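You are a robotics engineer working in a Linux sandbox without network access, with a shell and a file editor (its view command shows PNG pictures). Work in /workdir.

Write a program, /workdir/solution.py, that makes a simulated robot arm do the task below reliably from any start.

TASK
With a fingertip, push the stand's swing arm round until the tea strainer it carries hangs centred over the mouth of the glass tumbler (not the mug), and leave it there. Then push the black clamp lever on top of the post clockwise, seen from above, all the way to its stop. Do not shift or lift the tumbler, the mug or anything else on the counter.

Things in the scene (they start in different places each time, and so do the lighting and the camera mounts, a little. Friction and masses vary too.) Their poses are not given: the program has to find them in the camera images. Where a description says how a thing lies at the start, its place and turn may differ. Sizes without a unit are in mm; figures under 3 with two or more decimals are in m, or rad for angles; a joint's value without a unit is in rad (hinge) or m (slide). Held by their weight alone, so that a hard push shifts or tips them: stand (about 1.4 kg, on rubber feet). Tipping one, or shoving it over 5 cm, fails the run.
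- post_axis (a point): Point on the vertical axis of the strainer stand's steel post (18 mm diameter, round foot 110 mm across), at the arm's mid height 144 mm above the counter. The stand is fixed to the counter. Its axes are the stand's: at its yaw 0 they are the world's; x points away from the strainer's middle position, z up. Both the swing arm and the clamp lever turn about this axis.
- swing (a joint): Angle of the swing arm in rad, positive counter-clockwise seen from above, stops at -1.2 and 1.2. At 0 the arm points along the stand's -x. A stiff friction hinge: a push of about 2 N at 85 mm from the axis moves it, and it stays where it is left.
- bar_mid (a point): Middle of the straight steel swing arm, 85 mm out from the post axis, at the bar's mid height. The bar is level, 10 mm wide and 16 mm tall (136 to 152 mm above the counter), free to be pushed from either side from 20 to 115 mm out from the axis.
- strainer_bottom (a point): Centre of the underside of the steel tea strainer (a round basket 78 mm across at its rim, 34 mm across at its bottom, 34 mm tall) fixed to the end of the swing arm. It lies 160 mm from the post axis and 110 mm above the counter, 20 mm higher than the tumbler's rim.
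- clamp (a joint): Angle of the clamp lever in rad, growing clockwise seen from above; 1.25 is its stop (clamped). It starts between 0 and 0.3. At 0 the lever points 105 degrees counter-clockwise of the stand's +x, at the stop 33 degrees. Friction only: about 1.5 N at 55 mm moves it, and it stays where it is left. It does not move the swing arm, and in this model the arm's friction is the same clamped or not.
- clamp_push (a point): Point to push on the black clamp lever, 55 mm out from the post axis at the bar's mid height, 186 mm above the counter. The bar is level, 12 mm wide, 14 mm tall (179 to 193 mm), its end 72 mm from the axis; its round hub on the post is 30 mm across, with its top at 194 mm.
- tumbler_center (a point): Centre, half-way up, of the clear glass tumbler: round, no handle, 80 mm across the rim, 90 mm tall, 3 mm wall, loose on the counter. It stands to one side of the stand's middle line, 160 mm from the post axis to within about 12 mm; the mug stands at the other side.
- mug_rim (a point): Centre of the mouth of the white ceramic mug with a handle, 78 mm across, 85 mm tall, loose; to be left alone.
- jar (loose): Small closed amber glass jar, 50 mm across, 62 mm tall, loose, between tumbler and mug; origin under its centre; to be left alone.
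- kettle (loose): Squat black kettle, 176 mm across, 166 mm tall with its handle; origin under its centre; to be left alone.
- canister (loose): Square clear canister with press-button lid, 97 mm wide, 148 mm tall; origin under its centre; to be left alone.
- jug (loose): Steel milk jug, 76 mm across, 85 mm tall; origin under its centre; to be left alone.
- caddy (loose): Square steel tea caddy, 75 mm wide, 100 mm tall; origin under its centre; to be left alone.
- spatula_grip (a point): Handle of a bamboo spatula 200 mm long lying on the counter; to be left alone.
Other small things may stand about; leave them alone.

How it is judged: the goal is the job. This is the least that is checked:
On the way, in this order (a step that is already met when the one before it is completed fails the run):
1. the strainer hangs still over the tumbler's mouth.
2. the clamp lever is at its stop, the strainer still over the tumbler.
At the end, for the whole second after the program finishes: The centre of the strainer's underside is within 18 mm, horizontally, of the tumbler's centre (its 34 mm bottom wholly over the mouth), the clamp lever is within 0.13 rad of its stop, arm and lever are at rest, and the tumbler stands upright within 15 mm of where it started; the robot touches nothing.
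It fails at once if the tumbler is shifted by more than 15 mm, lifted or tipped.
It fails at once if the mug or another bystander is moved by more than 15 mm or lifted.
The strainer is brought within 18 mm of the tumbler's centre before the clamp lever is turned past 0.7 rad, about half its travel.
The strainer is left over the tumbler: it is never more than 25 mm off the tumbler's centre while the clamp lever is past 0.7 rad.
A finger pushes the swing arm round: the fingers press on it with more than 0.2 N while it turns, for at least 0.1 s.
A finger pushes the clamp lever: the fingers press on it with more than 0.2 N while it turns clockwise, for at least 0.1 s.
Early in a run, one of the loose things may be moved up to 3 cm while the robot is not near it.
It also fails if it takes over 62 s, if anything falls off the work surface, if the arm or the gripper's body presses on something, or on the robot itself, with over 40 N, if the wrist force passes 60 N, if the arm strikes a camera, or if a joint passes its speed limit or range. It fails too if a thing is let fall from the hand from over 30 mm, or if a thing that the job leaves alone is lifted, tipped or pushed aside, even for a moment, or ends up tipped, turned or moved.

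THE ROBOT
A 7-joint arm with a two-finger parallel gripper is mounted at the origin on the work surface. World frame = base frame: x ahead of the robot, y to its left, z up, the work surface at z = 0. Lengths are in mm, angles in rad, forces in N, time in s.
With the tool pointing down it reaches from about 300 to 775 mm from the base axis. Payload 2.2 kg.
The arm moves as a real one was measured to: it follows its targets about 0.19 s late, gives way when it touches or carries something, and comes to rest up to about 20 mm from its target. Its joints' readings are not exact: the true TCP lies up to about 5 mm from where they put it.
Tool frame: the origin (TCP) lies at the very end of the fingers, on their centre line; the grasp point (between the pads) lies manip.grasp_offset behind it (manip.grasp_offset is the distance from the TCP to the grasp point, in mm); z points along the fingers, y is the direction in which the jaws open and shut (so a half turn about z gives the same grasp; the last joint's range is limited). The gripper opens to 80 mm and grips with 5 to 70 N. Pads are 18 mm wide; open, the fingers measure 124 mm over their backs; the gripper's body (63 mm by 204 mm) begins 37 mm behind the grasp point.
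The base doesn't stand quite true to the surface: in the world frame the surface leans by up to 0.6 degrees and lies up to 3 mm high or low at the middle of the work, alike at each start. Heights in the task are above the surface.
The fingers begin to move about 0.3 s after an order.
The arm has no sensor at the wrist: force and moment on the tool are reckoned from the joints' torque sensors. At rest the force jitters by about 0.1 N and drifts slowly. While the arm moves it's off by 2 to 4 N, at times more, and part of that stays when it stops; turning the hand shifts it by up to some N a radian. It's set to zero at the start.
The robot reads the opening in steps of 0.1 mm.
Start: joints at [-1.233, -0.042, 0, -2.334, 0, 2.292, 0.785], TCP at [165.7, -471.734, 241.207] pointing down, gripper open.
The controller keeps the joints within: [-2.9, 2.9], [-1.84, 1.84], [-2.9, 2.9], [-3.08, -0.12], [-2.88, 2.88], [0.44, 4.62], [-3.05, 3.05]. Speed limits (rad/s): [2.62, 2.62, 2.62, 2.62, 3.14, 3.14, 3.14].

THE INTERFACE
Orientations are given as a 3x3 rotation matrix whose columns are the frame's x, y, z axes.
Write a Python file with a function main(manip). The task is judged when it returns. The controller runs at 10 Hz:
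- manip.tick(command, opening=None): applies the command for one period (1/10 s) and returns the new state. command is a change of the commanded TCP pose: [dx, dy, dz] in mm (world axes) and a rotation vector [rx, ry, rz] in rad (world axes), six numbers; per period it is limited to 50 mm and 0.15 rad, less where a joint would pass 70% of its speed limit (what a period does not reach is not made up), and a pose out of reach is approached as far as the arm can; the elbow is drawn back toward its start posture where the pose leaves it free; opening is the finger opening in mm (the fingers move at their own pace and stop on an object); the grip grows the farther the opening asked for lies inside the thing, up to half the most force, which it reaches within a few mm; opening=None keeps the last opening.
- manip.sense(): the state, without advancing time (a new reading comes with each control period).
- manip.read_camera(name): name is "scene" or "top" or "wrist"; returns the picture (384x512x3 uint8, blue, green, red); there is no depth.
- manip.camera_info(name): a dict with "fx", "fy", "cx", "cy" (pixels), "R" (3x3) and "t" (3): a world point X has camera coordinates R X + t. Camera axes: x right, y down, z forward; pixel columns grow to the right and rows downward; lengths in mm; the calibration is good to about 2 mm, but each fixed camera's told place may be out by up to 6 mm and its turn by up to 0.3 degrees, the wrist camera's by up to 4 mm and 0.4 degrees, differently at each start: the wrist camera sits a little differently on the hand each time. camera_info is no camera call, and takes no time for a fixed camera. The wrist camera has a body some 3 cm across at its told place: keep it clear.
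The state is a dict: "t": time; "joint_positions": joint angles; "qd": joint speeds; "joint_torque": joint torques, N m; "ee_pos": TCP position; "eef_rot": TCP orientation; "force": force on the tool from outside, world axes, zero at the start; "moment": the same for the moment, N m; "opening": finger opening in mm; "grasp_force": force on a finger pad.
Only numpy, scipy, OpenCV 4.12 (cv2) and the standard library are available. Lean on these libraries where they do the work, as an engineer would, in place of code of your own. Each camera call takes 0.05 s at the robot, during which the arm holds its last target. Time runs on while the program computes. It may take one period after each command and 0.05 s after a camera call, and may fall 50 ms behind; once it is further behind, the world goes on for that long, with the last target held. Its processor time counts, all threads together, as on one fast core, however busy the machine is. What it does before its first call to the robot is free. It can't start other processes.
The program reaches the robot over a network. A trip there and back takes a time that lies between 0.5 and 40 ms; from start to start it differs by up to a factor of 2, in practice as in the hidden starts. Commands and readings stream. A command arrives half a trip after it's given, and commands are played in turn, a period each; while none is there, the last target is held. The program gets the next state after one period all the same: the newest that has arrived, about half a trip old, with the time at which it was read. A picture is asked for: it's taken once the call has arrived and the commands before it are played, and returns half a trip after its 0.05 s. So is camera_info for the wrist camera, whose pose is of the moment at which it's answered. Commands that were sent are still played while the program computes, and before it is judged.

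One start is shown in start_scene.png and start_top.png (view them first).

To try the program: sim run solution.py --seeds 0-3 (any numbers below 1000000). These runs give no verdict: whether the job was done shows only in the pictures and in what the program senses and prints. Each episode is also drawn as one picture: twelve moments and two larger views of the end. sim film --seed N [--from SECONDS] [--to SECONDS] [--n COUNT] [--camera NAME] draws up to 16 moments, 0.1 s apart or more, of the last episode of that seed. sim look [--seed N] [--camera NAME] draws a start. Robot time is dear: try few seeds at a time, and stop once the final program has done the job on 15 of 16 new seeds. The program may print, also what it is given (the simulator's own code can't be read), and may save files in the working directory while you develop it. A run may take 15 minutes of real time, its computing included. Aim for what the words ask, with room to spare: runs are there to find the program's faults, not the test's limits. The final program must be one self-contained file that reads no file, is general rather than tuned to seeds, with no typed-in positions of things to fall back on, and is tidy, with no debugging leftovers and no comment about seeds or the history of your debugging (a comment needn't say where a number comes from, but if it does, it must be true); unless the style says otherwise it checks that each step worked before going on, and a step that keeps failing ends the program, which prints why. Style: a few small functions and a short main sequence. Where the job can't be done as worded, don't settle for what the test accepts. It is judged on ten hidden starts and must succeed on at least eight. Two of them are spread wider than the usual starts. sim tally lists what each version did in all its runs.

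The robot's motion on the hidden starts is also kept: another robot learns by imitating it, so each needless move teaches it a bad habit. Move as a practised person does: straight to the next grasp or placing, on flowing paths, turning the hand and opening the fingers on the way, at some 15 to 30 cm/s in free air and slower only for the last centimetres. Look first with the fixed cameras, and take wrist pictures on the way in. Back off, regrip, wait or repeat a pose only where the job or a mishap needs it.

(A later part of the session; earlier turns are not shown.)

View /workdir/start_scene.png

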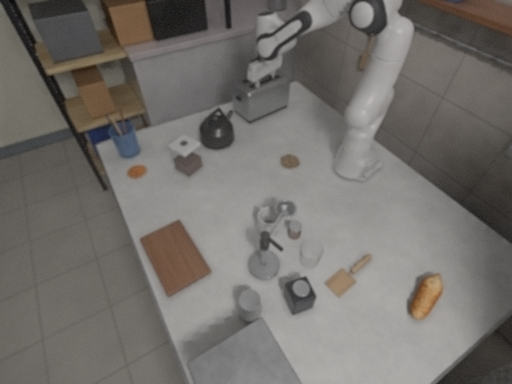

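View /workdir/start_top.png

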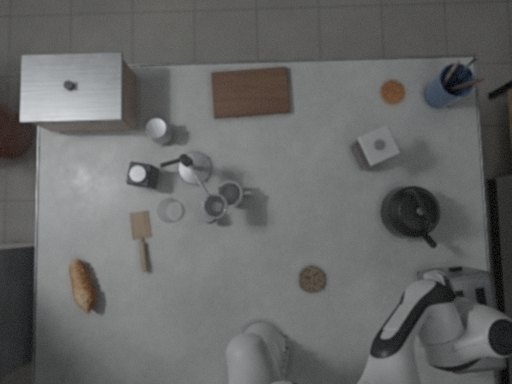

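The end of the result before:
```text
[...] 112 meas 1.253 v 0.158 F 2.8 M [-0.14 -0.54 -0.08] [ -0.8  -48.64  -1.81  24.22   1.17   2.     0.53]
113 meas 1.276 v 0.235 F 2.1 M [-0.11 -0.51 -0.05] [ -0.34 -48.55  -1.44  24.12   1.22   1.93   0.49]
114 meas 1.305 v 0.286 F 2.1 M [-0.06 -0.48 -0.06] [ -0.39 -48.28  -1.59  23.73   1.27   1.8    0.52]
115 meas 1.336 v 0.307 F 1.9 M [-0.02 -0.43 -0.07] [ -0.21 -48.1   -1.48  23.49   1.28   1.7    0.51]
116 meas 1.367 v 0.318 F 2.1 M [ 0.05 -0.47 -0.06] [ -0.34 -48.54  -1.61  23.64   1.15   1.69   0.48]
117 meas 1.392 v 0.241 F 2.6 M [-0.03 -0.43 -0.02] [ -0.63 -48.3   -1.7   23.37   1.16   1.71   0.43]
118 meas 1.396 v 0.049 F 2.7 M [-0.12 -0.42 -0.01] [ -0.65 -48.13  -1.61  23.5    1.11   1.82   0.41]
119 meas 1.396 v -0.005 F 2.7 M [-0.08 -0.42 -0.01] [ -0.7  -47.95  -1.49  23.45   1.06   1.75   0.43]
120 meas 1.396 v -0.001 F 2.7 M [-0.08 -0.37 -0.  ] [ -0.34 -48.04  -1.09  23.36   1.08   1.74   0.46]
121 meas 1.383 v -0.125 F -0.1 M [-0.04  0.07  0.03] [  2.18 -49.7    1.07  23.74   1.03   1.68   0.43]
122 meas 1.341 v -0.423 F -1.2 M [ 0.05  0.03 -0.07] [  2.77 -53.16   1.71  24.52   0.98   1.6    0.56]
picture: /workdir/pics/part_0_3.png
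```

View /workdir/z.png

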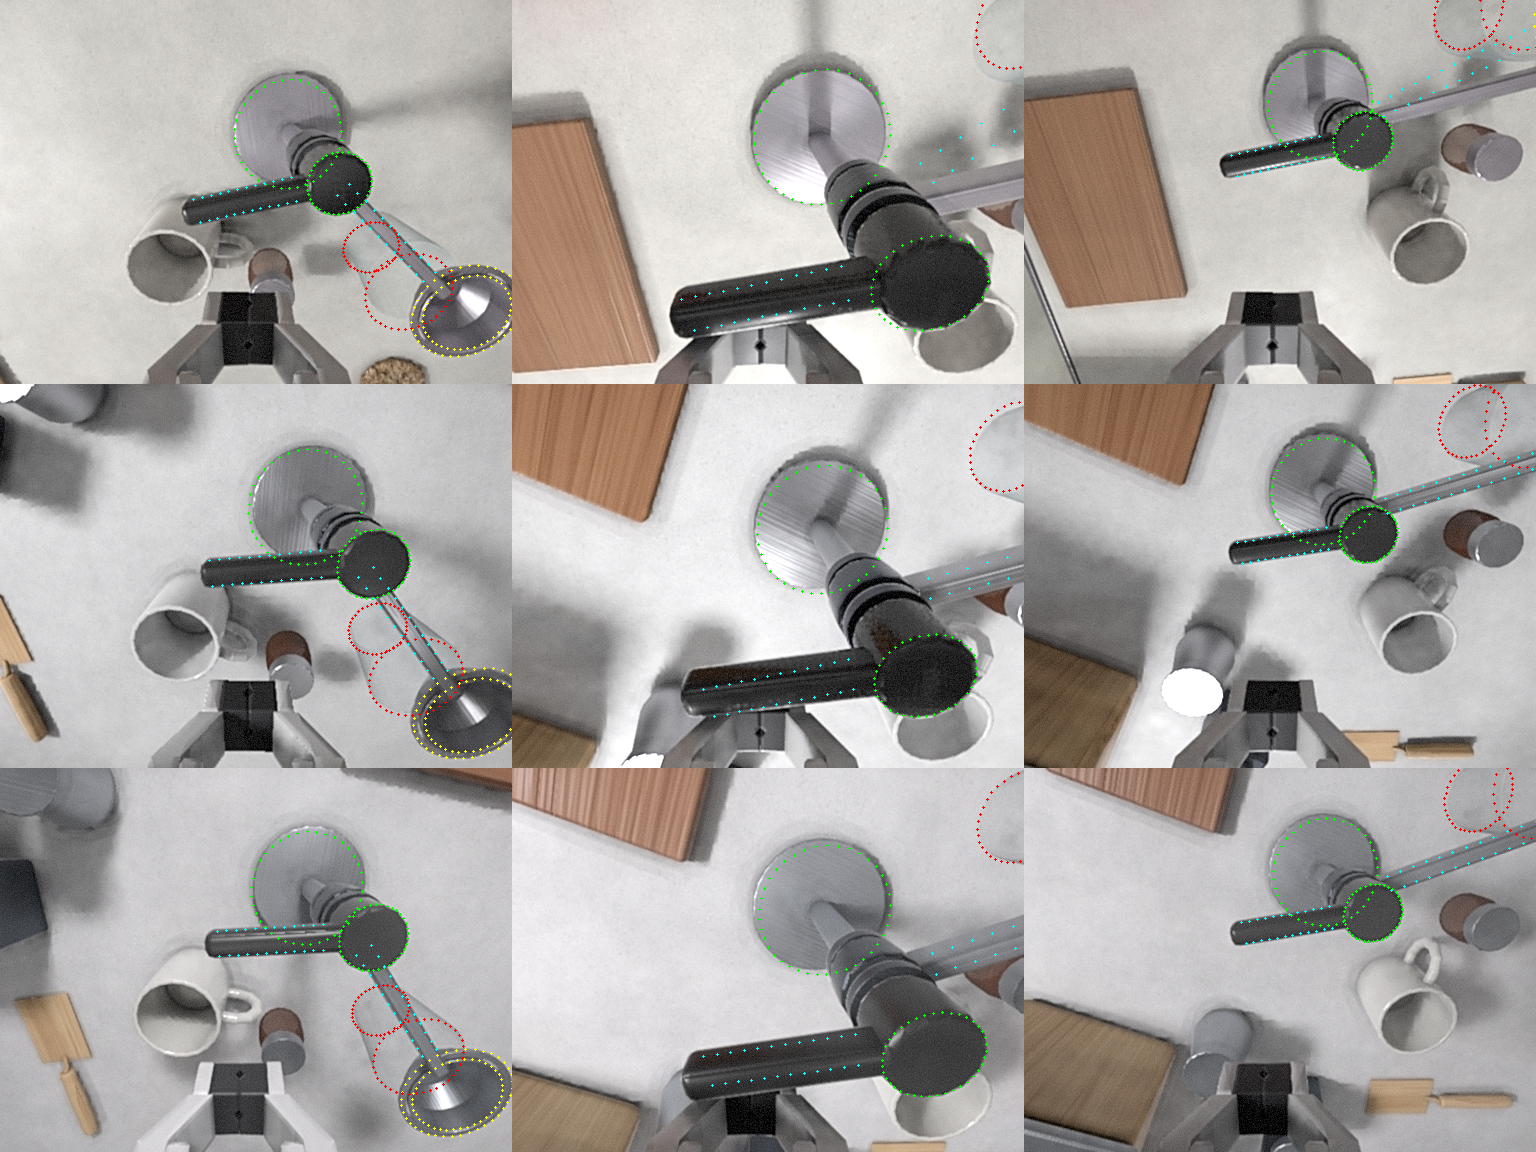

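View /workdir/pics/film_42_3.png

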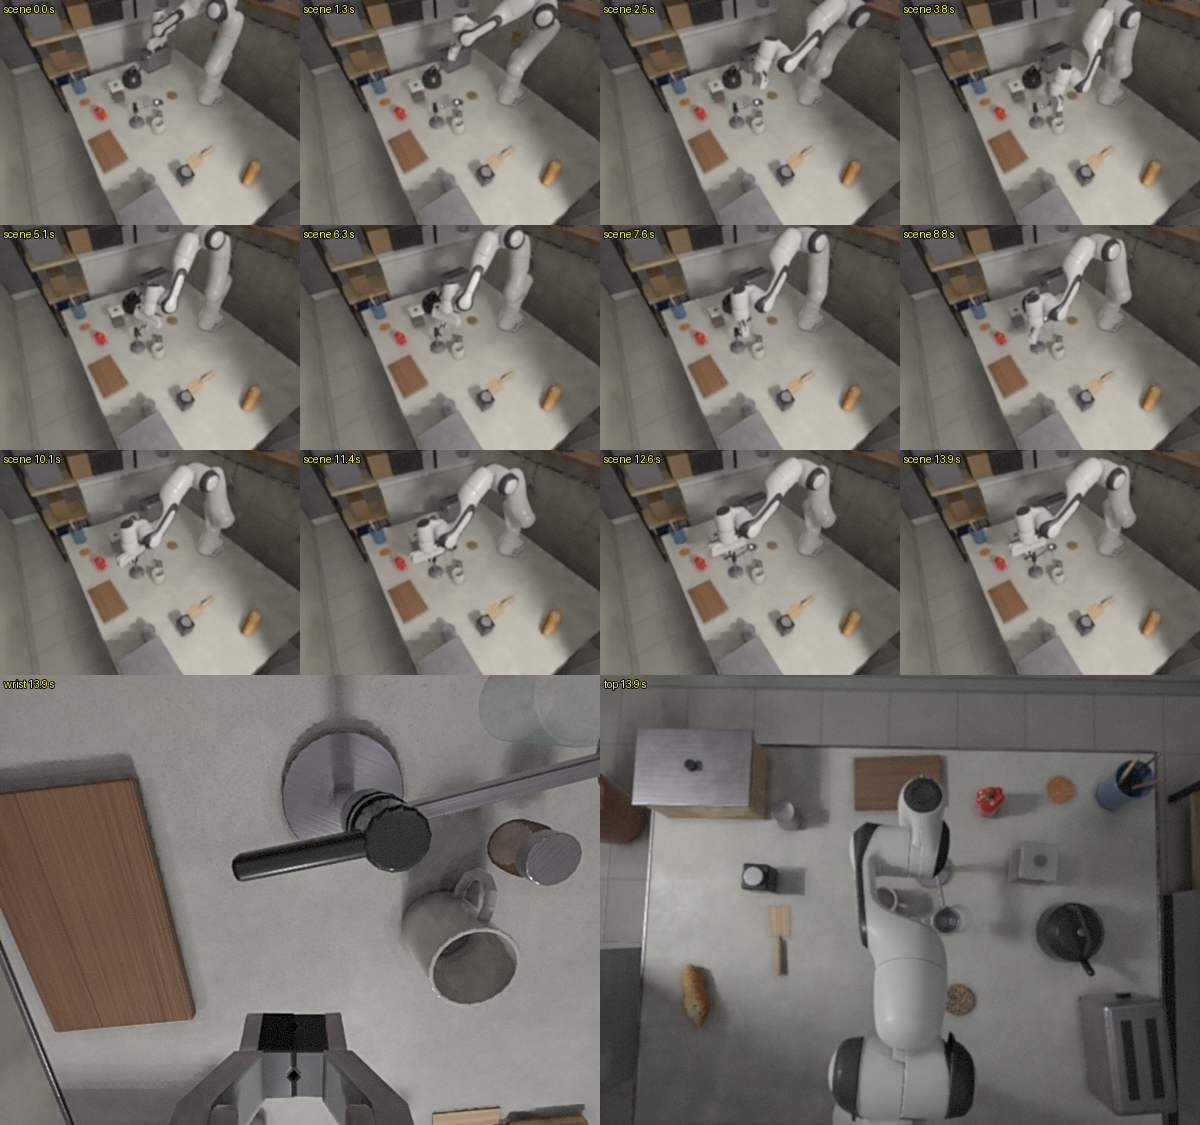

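```bash
cd /workdir; cat > t6.py <<'E'
import pickle,glob,sys,numpy as np,cv2
np.set_printoptions(precision=2,suppress=True,linewidth=170,legacy='1.25')
DBG=print
exec(open('vis.py').read());exec(open('ov.py').read())
R=[pickle.load(open(f,'rb')) for f in sorted(glob.glob('data/r_*'))[-3:]]
O=[]
for r in R:
    s,L,P,T=r;p0=[t[1] for t in T if t[0]=='refit'][1];print('----',p0)
    row=[]
    for k in range(5):
        v=View(*P[k][:2]);G=p0+grid(np.arange(-20,20,.5),np.arange(-20,20,.5),[0]);f,val=best(G,v.circle(G,FOOT,False));print('foot',P[k][3],f-p0,round(val,2))
        K=v.matrix@np.array([[.4,0,f[0]-70],[0,.4,f[1]-70],[0,0,f[2]+9],[0,0,1]])
        row.append(cv2.warpPerspective(cv2.convertScaleAbs(P[k][0],alpha=2.2,beta=-80),K,(350,350),flags=cv2.INTER_CUBIC|cv2.WARP_INVERSE_MAP))
    O.append(np.hstack(row))
    for k in range(P[1][3],P[3][3]+5):
        ref,cmd,st=L[k];Rm=st['eef_rot'];yaw=np.arctan2(Rm[1,0],Rm[0,0]);d=st['ee_pos']-p0;a=ref[3]+np.pi
        print(k,'ref %.2f yaw %.2f bear %.3f r %.1f z %.1f'%(a,yaw+np.pi,bearing(d),np.hypot(*d[:2]),d[2]),'F',Rm.T@st['force'],'M',Rm.T@st['moment'])
cv2.imwrite('z.png',np.vstack(O))
E
python3 t6.py
```

View /workdir/z.png

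```text
---- [586.24 -80.5    0.39]
foot 23 [ 0.  -4.5  0. ] 0.49
foot 30 [3. 0. 0.] 0.5
foot 47 [-3.5  4.   0. ] 0.53
foot 55 [-5.   2.5  0. ] 0.45
foot 68 [-3.5 -1.5  0. ] 0.54
30 ref 3.00 yaw 3.01 bear 2.668 r 105.0 z 196.3 F [-2.67  2.15  1.21] M [-0.08 -0.71  0.13]
31 ref 3.00 yaw 3.01 bear 2.644 r 103.9 z 188.6 F [-1.33  2.17  0.25] M [-0.09 -0.6   0.11]
32 ref 3.00 yaw 3.01 bear 2.634 r 102.7 z 181.7 F [-1.66  0.88 -0.24] M [-0.01 -0.59  0.07]
33 ref 3.00 yaw 3.02 bear 2.640 r 101.8 z 173.1 F [-2.97  1.41  0.25] M [-0.04 -0.72  0.1 ]
34 ref 3.01 yaw 3.02 bear 2.659 r 100.7 z 162.7 F [-2.19  0.18  0.05] M [ 0.05 -0.67  0.05]
35 ref 3.01 yaw 3.02 bear 2.683 r 99.5 z 151.3 F [-2.22 -0.07  0.09] M [ 0.07 -0.67  0.04]
36 ref 3.01 yaw 3.01 bear 2.720 r 97.9 z 140.2 F [-1.4  -1.13  1.1 ] M [ 0.15 -0.64 -0.03]
37 ref 3.07 yaw 3.00 bear 2.752 r 95.4 z 134.0 F [-2.61 -1.58 -3.11] M [ 0.28 -0.69  0.05]
38 ref 3.13 yaw 3.02 bear 2.759 r 93.8 z 132.4 F [-3.92 -2.48 -3.61] M [ 0.34 -0.98  0.08]
39 ref 3.19 yaw 3.07 bear 2.765 r 92.2 z 132.7 F [-4.14 -3.07 -1.7 ] M [ 0.48 -1.    0.09]
40 ref 3.25 yaw 3.13 bear 2.803 r 90.6 z 133.1 F [-4.98 -2.77 -2.07] M [ 0.5  -1.07  0.11]
41 ref 3.32 yaw 3.19 bear 2.885 r 89.7 z 133.4 F [-3.85 -2.72 -1.91] M [ 0.48 -0.91  0.09]
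42 ref 3.38 yaw 3.25 bear 2.984 r 88.9 z 134.0 F [-1.22 -2.29  0.35] M [ 0.44 -0.52  0.02]
43 ref 3.44 yaw 3.31 bear 3.080 r 89.2 z 134.3 F [-0.8  -3.1   0.51] M [ 0.45 -0.38 -0.04]
44 ref 3.50 yaw 3.38 bear 3.163 r 90.8 z 134.2 F [-0.39 -4.04 -0.17] M [ 0.53 -0.36 -0.08]
45 ref 3.56 yaw 3.44 bear 3.234 r 92.4 z 134.2 F [-0.69 -4.3  -0.12] M [ 0.57 -0.37 -0.1 ]
46 ref 3.57 yaw 3.50 bear 3.295 r 93.6 z 134.3 F [-1.56 -3.88  0.87] M [ 0.57 -0.46 -0.08]
47 ref 3.60 yaw 3.55 bear 3.372 r 93.6 z 134.1 F [-0.62 -2.67  0.35] M [ 0.46 -0.45 -0.05]
48 ref 3.62 yaw 3.57 bear 3.381 r 93.5 z 133.6 F [-1.3  -3.76 -0.37] M [ 0.53 -0.62 -0.06]
49 ref 3.65 yaw 3.60 bear 3.388 r 93.8 z 133.5 F [-0.91 -3.26  0.13] M [ 0.47 -0.56 -0.05]
50 ref 3.67 yaw 3.62 bear 3.399 r 94.3 z 133.4 F [-0.21 -2.93  0.93] M [ 0.47 -0.48 -0.02]
51 ref 3.67 yaw 3.65 bear 3.416 r 94.4 z 133.3 F [ 0.31 -2.97  0.87] M [ 0.47 -0.43 -0.05]
52 ref 3.67 yaw 3.66 bear 3.434 r 94.1 z 133.4 F [-0.13 -2.23  0.64] M [ 0.41 -0.54 -0.02]
53 ref 3.67 yaw 3.66 bear 3.443 r 93.8 z 133.4 F [-0.43 -2.21  0.25] M [ 0.4  -0.62 -0.02]
54 ref 3.67 yaw 3.66 bear 3.446 r 93.9 z 133.5 F [ 0.29 -2.42  1.18] M [ 0.43 -0.48 -0.02]
55 ref 3.67 yaw 3.67 bear 3.452 r 94.1 z 133.5 F [ 0.79 -2.66  2.02] M [ 0.45 -0.38 -0.05]
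56 ref 3.66 yaw 3.66 bear 3.448 r 93.7 z 133.7 F [-0.65 -1.65  1.3 ] M [ 0.22 -0.66 -0.03]
57 ref 3.64 yaw 3.66 bear 3.433 r 92.4 z 136.0 F [-1.92  0.47  2.28] M [ 0.01 -0.76  0.05]
58 ref 3.60 yaw 3.64 bear 3.411 r 90.2 z 143.7 F [-2.7   0.15  3.29] M [ 0.03 -0.86  0.04]
59 ref 3.53 yaw 3.62 bear 3.396 r 87.2 z 156.3 F [-3.01  0.36  1.62] M [-0.02 -0.82  0.04]
---- [620.48  85.28  -4.11]
foot 28 [ -0.5 -17.    0. ] 0.42
foot 35 [ 1.5 -1.5  0. ] 0.35
foot 50 [ 1. -1.  0.] 0.47
foot 58 [ 2.5 -1.5  0. ] 0.49
foot 71 [ 2.5 -4.   0. ] 0.6
35 ref 3.46 yaw 3.47 bear 3.123 r 98.0 z 199.3 F [ 0.16 -1.4  -2.1 ] M [-0.22 -0.6  -0.02]
36 ref 3.47 yaw 3.47 bear 3.123 r 97.4 z 190.2 F [ 0.49 -0.98 -2.59] M [-0.22 -0.56 -0.02]
37 ref 3.47 yaw 3.47 bear 3.124 r 96.6 z 182.3 F [ 1.55 -0.24 -2.47] M [-0.19 -0.57 -0.09]
38 ref 3.47 yaw 3.47 bear 3.120 r 96.6 z 173.3 F [ 0.6  -0.14 -3.21] M [-0.21 -0.57 -0.03]
39 ref 3.47 yaw 3.47 bear 3.116 r 96.9 z 162.7 F [ 1.33 -0.45 -2.64] M [-0.18 -0.59 -0.08]
40 ref 3.47 yaw 3.47 bear 3.117 r 97.0 z 151.1 F [ 2.67 -0.48 -2.33] M [-0.16 -0.6  -0.18]
41 ref 3.47 yaw 3.46 bear 3.137 r 97.6 z 140.1 F [ 3.07 -1.86 -1.53] M [-0.16 -0.68 -0.21]
42 ref 3.53 yaw 3.46 bear 3.178 r 97.3 z 133.9 F [ 3.13 -4.25 -8.23] M [-0.1  -0.61 -0.14]
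43 ref 3.60 yaw 3.49 bear 3.215 r 95.9 z 134.7 F [ 1.18 -4.41 -3.01] M [ 0.12 -0.77 -0.05]
44 ref 3.66 yaw 3.54 bear 3.265 r 96.0 z 134.7 F [ 2.76 -4.35 -1.  ] M [ 0.33 -0.5  -0.11]
45 ref 3.72 yaw 3.60 bear 3.341 r 95.5 z 134.7 F [ 3.15 -3.78 -1.11] M [ 0.29 -0.37 -0.13]
46 ref 3.78 yaw 3.66 bear 3.427 r 95.0 z 134.6 F [ 2.32 -3.44 -1.44] M [ 0.24 -0.31 -0.04]
47 ref 3.84 yaw 3.72 bear 3.510 r 94.8 z 134.6 F [ 2.02 -3.9  -0.8 ] M [ 0.27 -0.28 -0.04]
48 ref 3.91 yaw 3.78 bear 3.583 r 94.8 z 134.5 F [ 2.17 -3.47 -1.14] M [ 0.26 -0.29 -0.04]
49 ref 3.94 yaw 3.85 bear 3.646 r 94.9 z 134.5 F [ 1.39 -3.78 -1.83] M [ 0.23 -0.24  0.01]
50 ref 3.97 yaw 3.92 bear 3.735 r 94.5 z 134.4 F [ 1.58 -4.86 -3.35] M [ 0.   -0.28  0.02]
51 ref 4.00 yaw 3.94 bear 3.762 r 94.0 z 134.4 F [ 0.29 -5.16 -4.38] M [-0.01 -0.43  0.07]
52 ref 4.03 yaw 3.97 bear 3.776 r 94.3 z 134.4 F [ 0.27 -5.11 -3.98] M [ 0.04 -0.5   0.06]
53 ref 4.04 yaw 3.99 bear 3.786 r 94.6 z 134.4 F [ 0.2  -4.49 -4.21] M [ 0.06 -0.57  0.04]
54 ref 4.04 yaw 4.02 bear 3.798 r 94.9 z 134.4 F [ 0.07 -4.58 -4.81] M [-0.   -0.63  0.02]
55 ref 4.04 yaw 4.03 bear 3.810 r 94.8 z 134.4 F [-0.09 -4.94 -5.08] M [-0.05 -0.65  0.04]
56 ref 4.04 yaw 4.03 bear 3.820 r 94.8 z 134.4 F [ 0.59 -5.   -4.6 ] M [ 0.   -0.6   0.03]
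57 ref 4.04 yaw 4.04 bear 3.826 r 94.8 z 134.4 F [ 1.   -5.03 -4.3 ] M [-0.   -0.51  0.  ]
58 ref 4.04 yaw 4.04 bear 3.836 r 94.5 z 134.4 F [ 0.68 -4.15 -4.3 ] M [ 0.   -0.56  0.01]
59 ref 4.04 yaw 4.03 bear 3.834 r 94.3 z 134.4 F [-0.72 -4.02 -5.12] M [-0.02 -0.79  0.04]
60 ref 4.02 yaw 4.03 bear 3.826 r 93.8 z 135.2 F [-1.39 -2.57 -0.68] M [-0.15 -0.56  0.1 ]
61 ref 3.98 yaw 4.03 bear 3.809 r 91.7 z 139.6 F [-2.08 -2.16  0.47] M [-0.06 -0.54  0.12]
62 ref 3.93 yaw 4.02 bear 3.788 r 87.9 z 150.2 F [-2.17 -0.64  1.56] M [ 0.03 -0.53  0.1 ]
---- [641.08 144.46   1.11]
foot 31 [ 4.5 -4.5  0. ] 0.54
foot 39 [-5.  -1.5  0. ] 0.46
foot 58 [ 2.5 -1.5  0. ] 0.53
foot 66 [ 1.5 -3.5  0. ] 0.57
foot 79 [ 7.5 -4.5  0. ] 0.63
39 ref 3.19 yaw 3.20 bear 2.856 r 96.9 z 186.9 F [ 0.53 -4.6  -0.42] M [ 0.15 -0.42 -0.37]
40 ref 3.19 yaw 3.21 bear 2.843 r 95.6 z 183.6 F [-0.12 -5.12 -1.44] M [ 0.17 -0.4  -0.38]
41 ref 3.19 yaw 3.21 bear 2.836 r 95.4 z 178.5 F [-0.11 -4.03 -1.62] M [ 0.13 -0.41 -0.31]
42 ref 3.19 yaw 3.21 bear 2.830 r 95.9 z 170.1 F [ 1.19 -4.65 -1.23] M [ 0.17 -0.4  -0.36]
43 ref 3.20 yaw 3.21 bear 2.829 r 96.7 z 159.1 F [ 0.71 -4.84 -2.09] M [ 0.16 -0.33 -0.37]
44 ref 3.20 yaw 3.21 bear 2.843 r 96.9 z 147.0 F [ 1.16 -6.11 -2.34] M [ 0.2  -0.29 -0.46]
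45 ref 3.20 yaw 3.20 bear 2.884 r 95.5 z 136.8 F [ 1.89 -5.21 -2.01] M [ 0.14 -0.27 -0.44]
46 ref 3.26 yaw 3.19 bear 2.936 r 93.2 z 131.2 F [ 1.16 -4.24 -1.16] M [ 0.07 -0.36 -0.39]
47 ref 3.32 yaw 3.21 bear 2.949 r 91.5 z 130.6 F [-0.38 -6.62 -2.22] M [ 0.44 -0.59 -0.33]
48 ref 3.38 yaw 3.26 bear 2.954 r 90.5 z 131.4 F [ 0.28 -8.14 -2.84] M [ 0.56 -0.52 -0.42]
49 ref 3.44 yaw 3.32 bear 2.990 r 89.9 z 131.8 F [ 0.96 -9.43 -2.73] M [ 0.66 -0.69 -0.52]
50 ref 3.51 yaw 3.38 bear 3.062 r 89.4 z 131.8 F [ 0.43 -9.17 -4.45] M [ 0.63 -0.79 -0.51]
51 ref 3.57 yaw 3.44 bear 3.154 r 89.3 z 132.3 F [ 1.57 -7.97 -1.14] M [ 0.6  -0.48 -0.45]
52 ref 3.63 yaw 3.50 bear 3.255 r 89.3 z 133.5 F [ 2.92 -7.64 -0.  ] M [ 0.56 -0.31 -0.49]
53 ref 3.69 yaw 3.57 bear 3.344 r 89.6 z 134.8 F [ 2.79 -8.6   0.42] M [ 0.56 -0.29 -0.58]
54 ref 3.75 yaw 3.63 bear 3.420 r 90.1 z 135.8 F [ 3.33 -7.56  0.16] M [ 0.54 -0.22 -0.51]
55 ref 3.82 yaw 3.69 bear 3.487 r 90.5 z 136.4 F [ 3.42 -7.66  0.54] M [ 0.55 -0.22 -0.51]
56 ref 3.88 yaw 3.75 bear 3.547 r 91.8 z 136.4 F [ 3.97 -8.78 -0.73] M [ 0.53 -0.05 -0.63]
57 ref 3.92 yaw 3.82 bear 3.602 r 94.4 z 135.9 F [ 5.63 -7.54 -0.54] M [ 0.53 -0.06 -0.57]
58 ref 3.94 yaw 3.89 bear 3.685 r 96.8 z 135.5 F [ 4.75 -8.17 -0.77] M [ 0.48 -0.11 -0.65]
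59 ref 3.97 yaw 3.92 bear 3.712 r 96.5 z 135.4 F [ 3.58 -9.21 -2.29] M [ 0.5  -0.3  -0.68]
60 ref 4.00 yaw 3.94 bear 3.729 r 96.7 z 135.4 F [ 3.83 -9.3  -1.95] M [ 0.51 -0.35 -0.69]
61 ref 4.02 yaw 3.97 bear 3.747 r 97.0 z 135.3 F [ 4.22 -8.44 -1.84] M [ 0.54 -0.45 -0.61]
62 ref 4.02 yaw 3.99 bear 3.770 r 97.0 z 135.2 F [ 4.7  -7.82 -2.35] M [ 0.5  -0.49 -0.59]
63 ref 4.02 yaw 4.00 bear 3.787 r 96.8 z 135.1 F [ 3.66 -7.63 -2.41] M [ 0.46 -0.6  -0.59]
64 ref 4.02 yaw 4.01 bear 3.790 r 96.5 z 134.8 F [ 4.26 -8.01 -2.22] M [ 0.49 -0.53 -0.6 ]
65 ref 4.02 yaw 4.01 bear 3.798 r 96.3 z 134.7 F [ 4.62 -7.77 -2.68] M [ 0.48 -0.53 -0.59]
66 ref 4.02 yaw 4.01 bear 3.812 r 95.7 z 134.3 F [ 3.65 -7.21 -3.6 ] M [ 0.44 -0.66 -0.54]
67 ref 4.01 yaw 4.01 bear 3.807 r 95.1 z 134.3 F [ 3.27 -5.87 -0.93] M [ 0.25 -0.53 -0.49]
68 ref 3.99 yaw 4.00 bear 3.795 r 93.5 z 135.3 F [ 2.85 -5.02  0.41] M [ 0.16 -0.5  -0.47]
69 ref 3.95 yaw 3.99 bear 3.780 r 90.8 z 140.5 F [ 2.07 -4.29  1.05] M [ 0.15 -0.54 -0.4 ]
70 ref 3.90 yaw 3.98 bear 3.757 r 87.1 z 151.4 F [ 1.72 -4.8   1.17] M [ 0.14 -0.6  -0.48]
```

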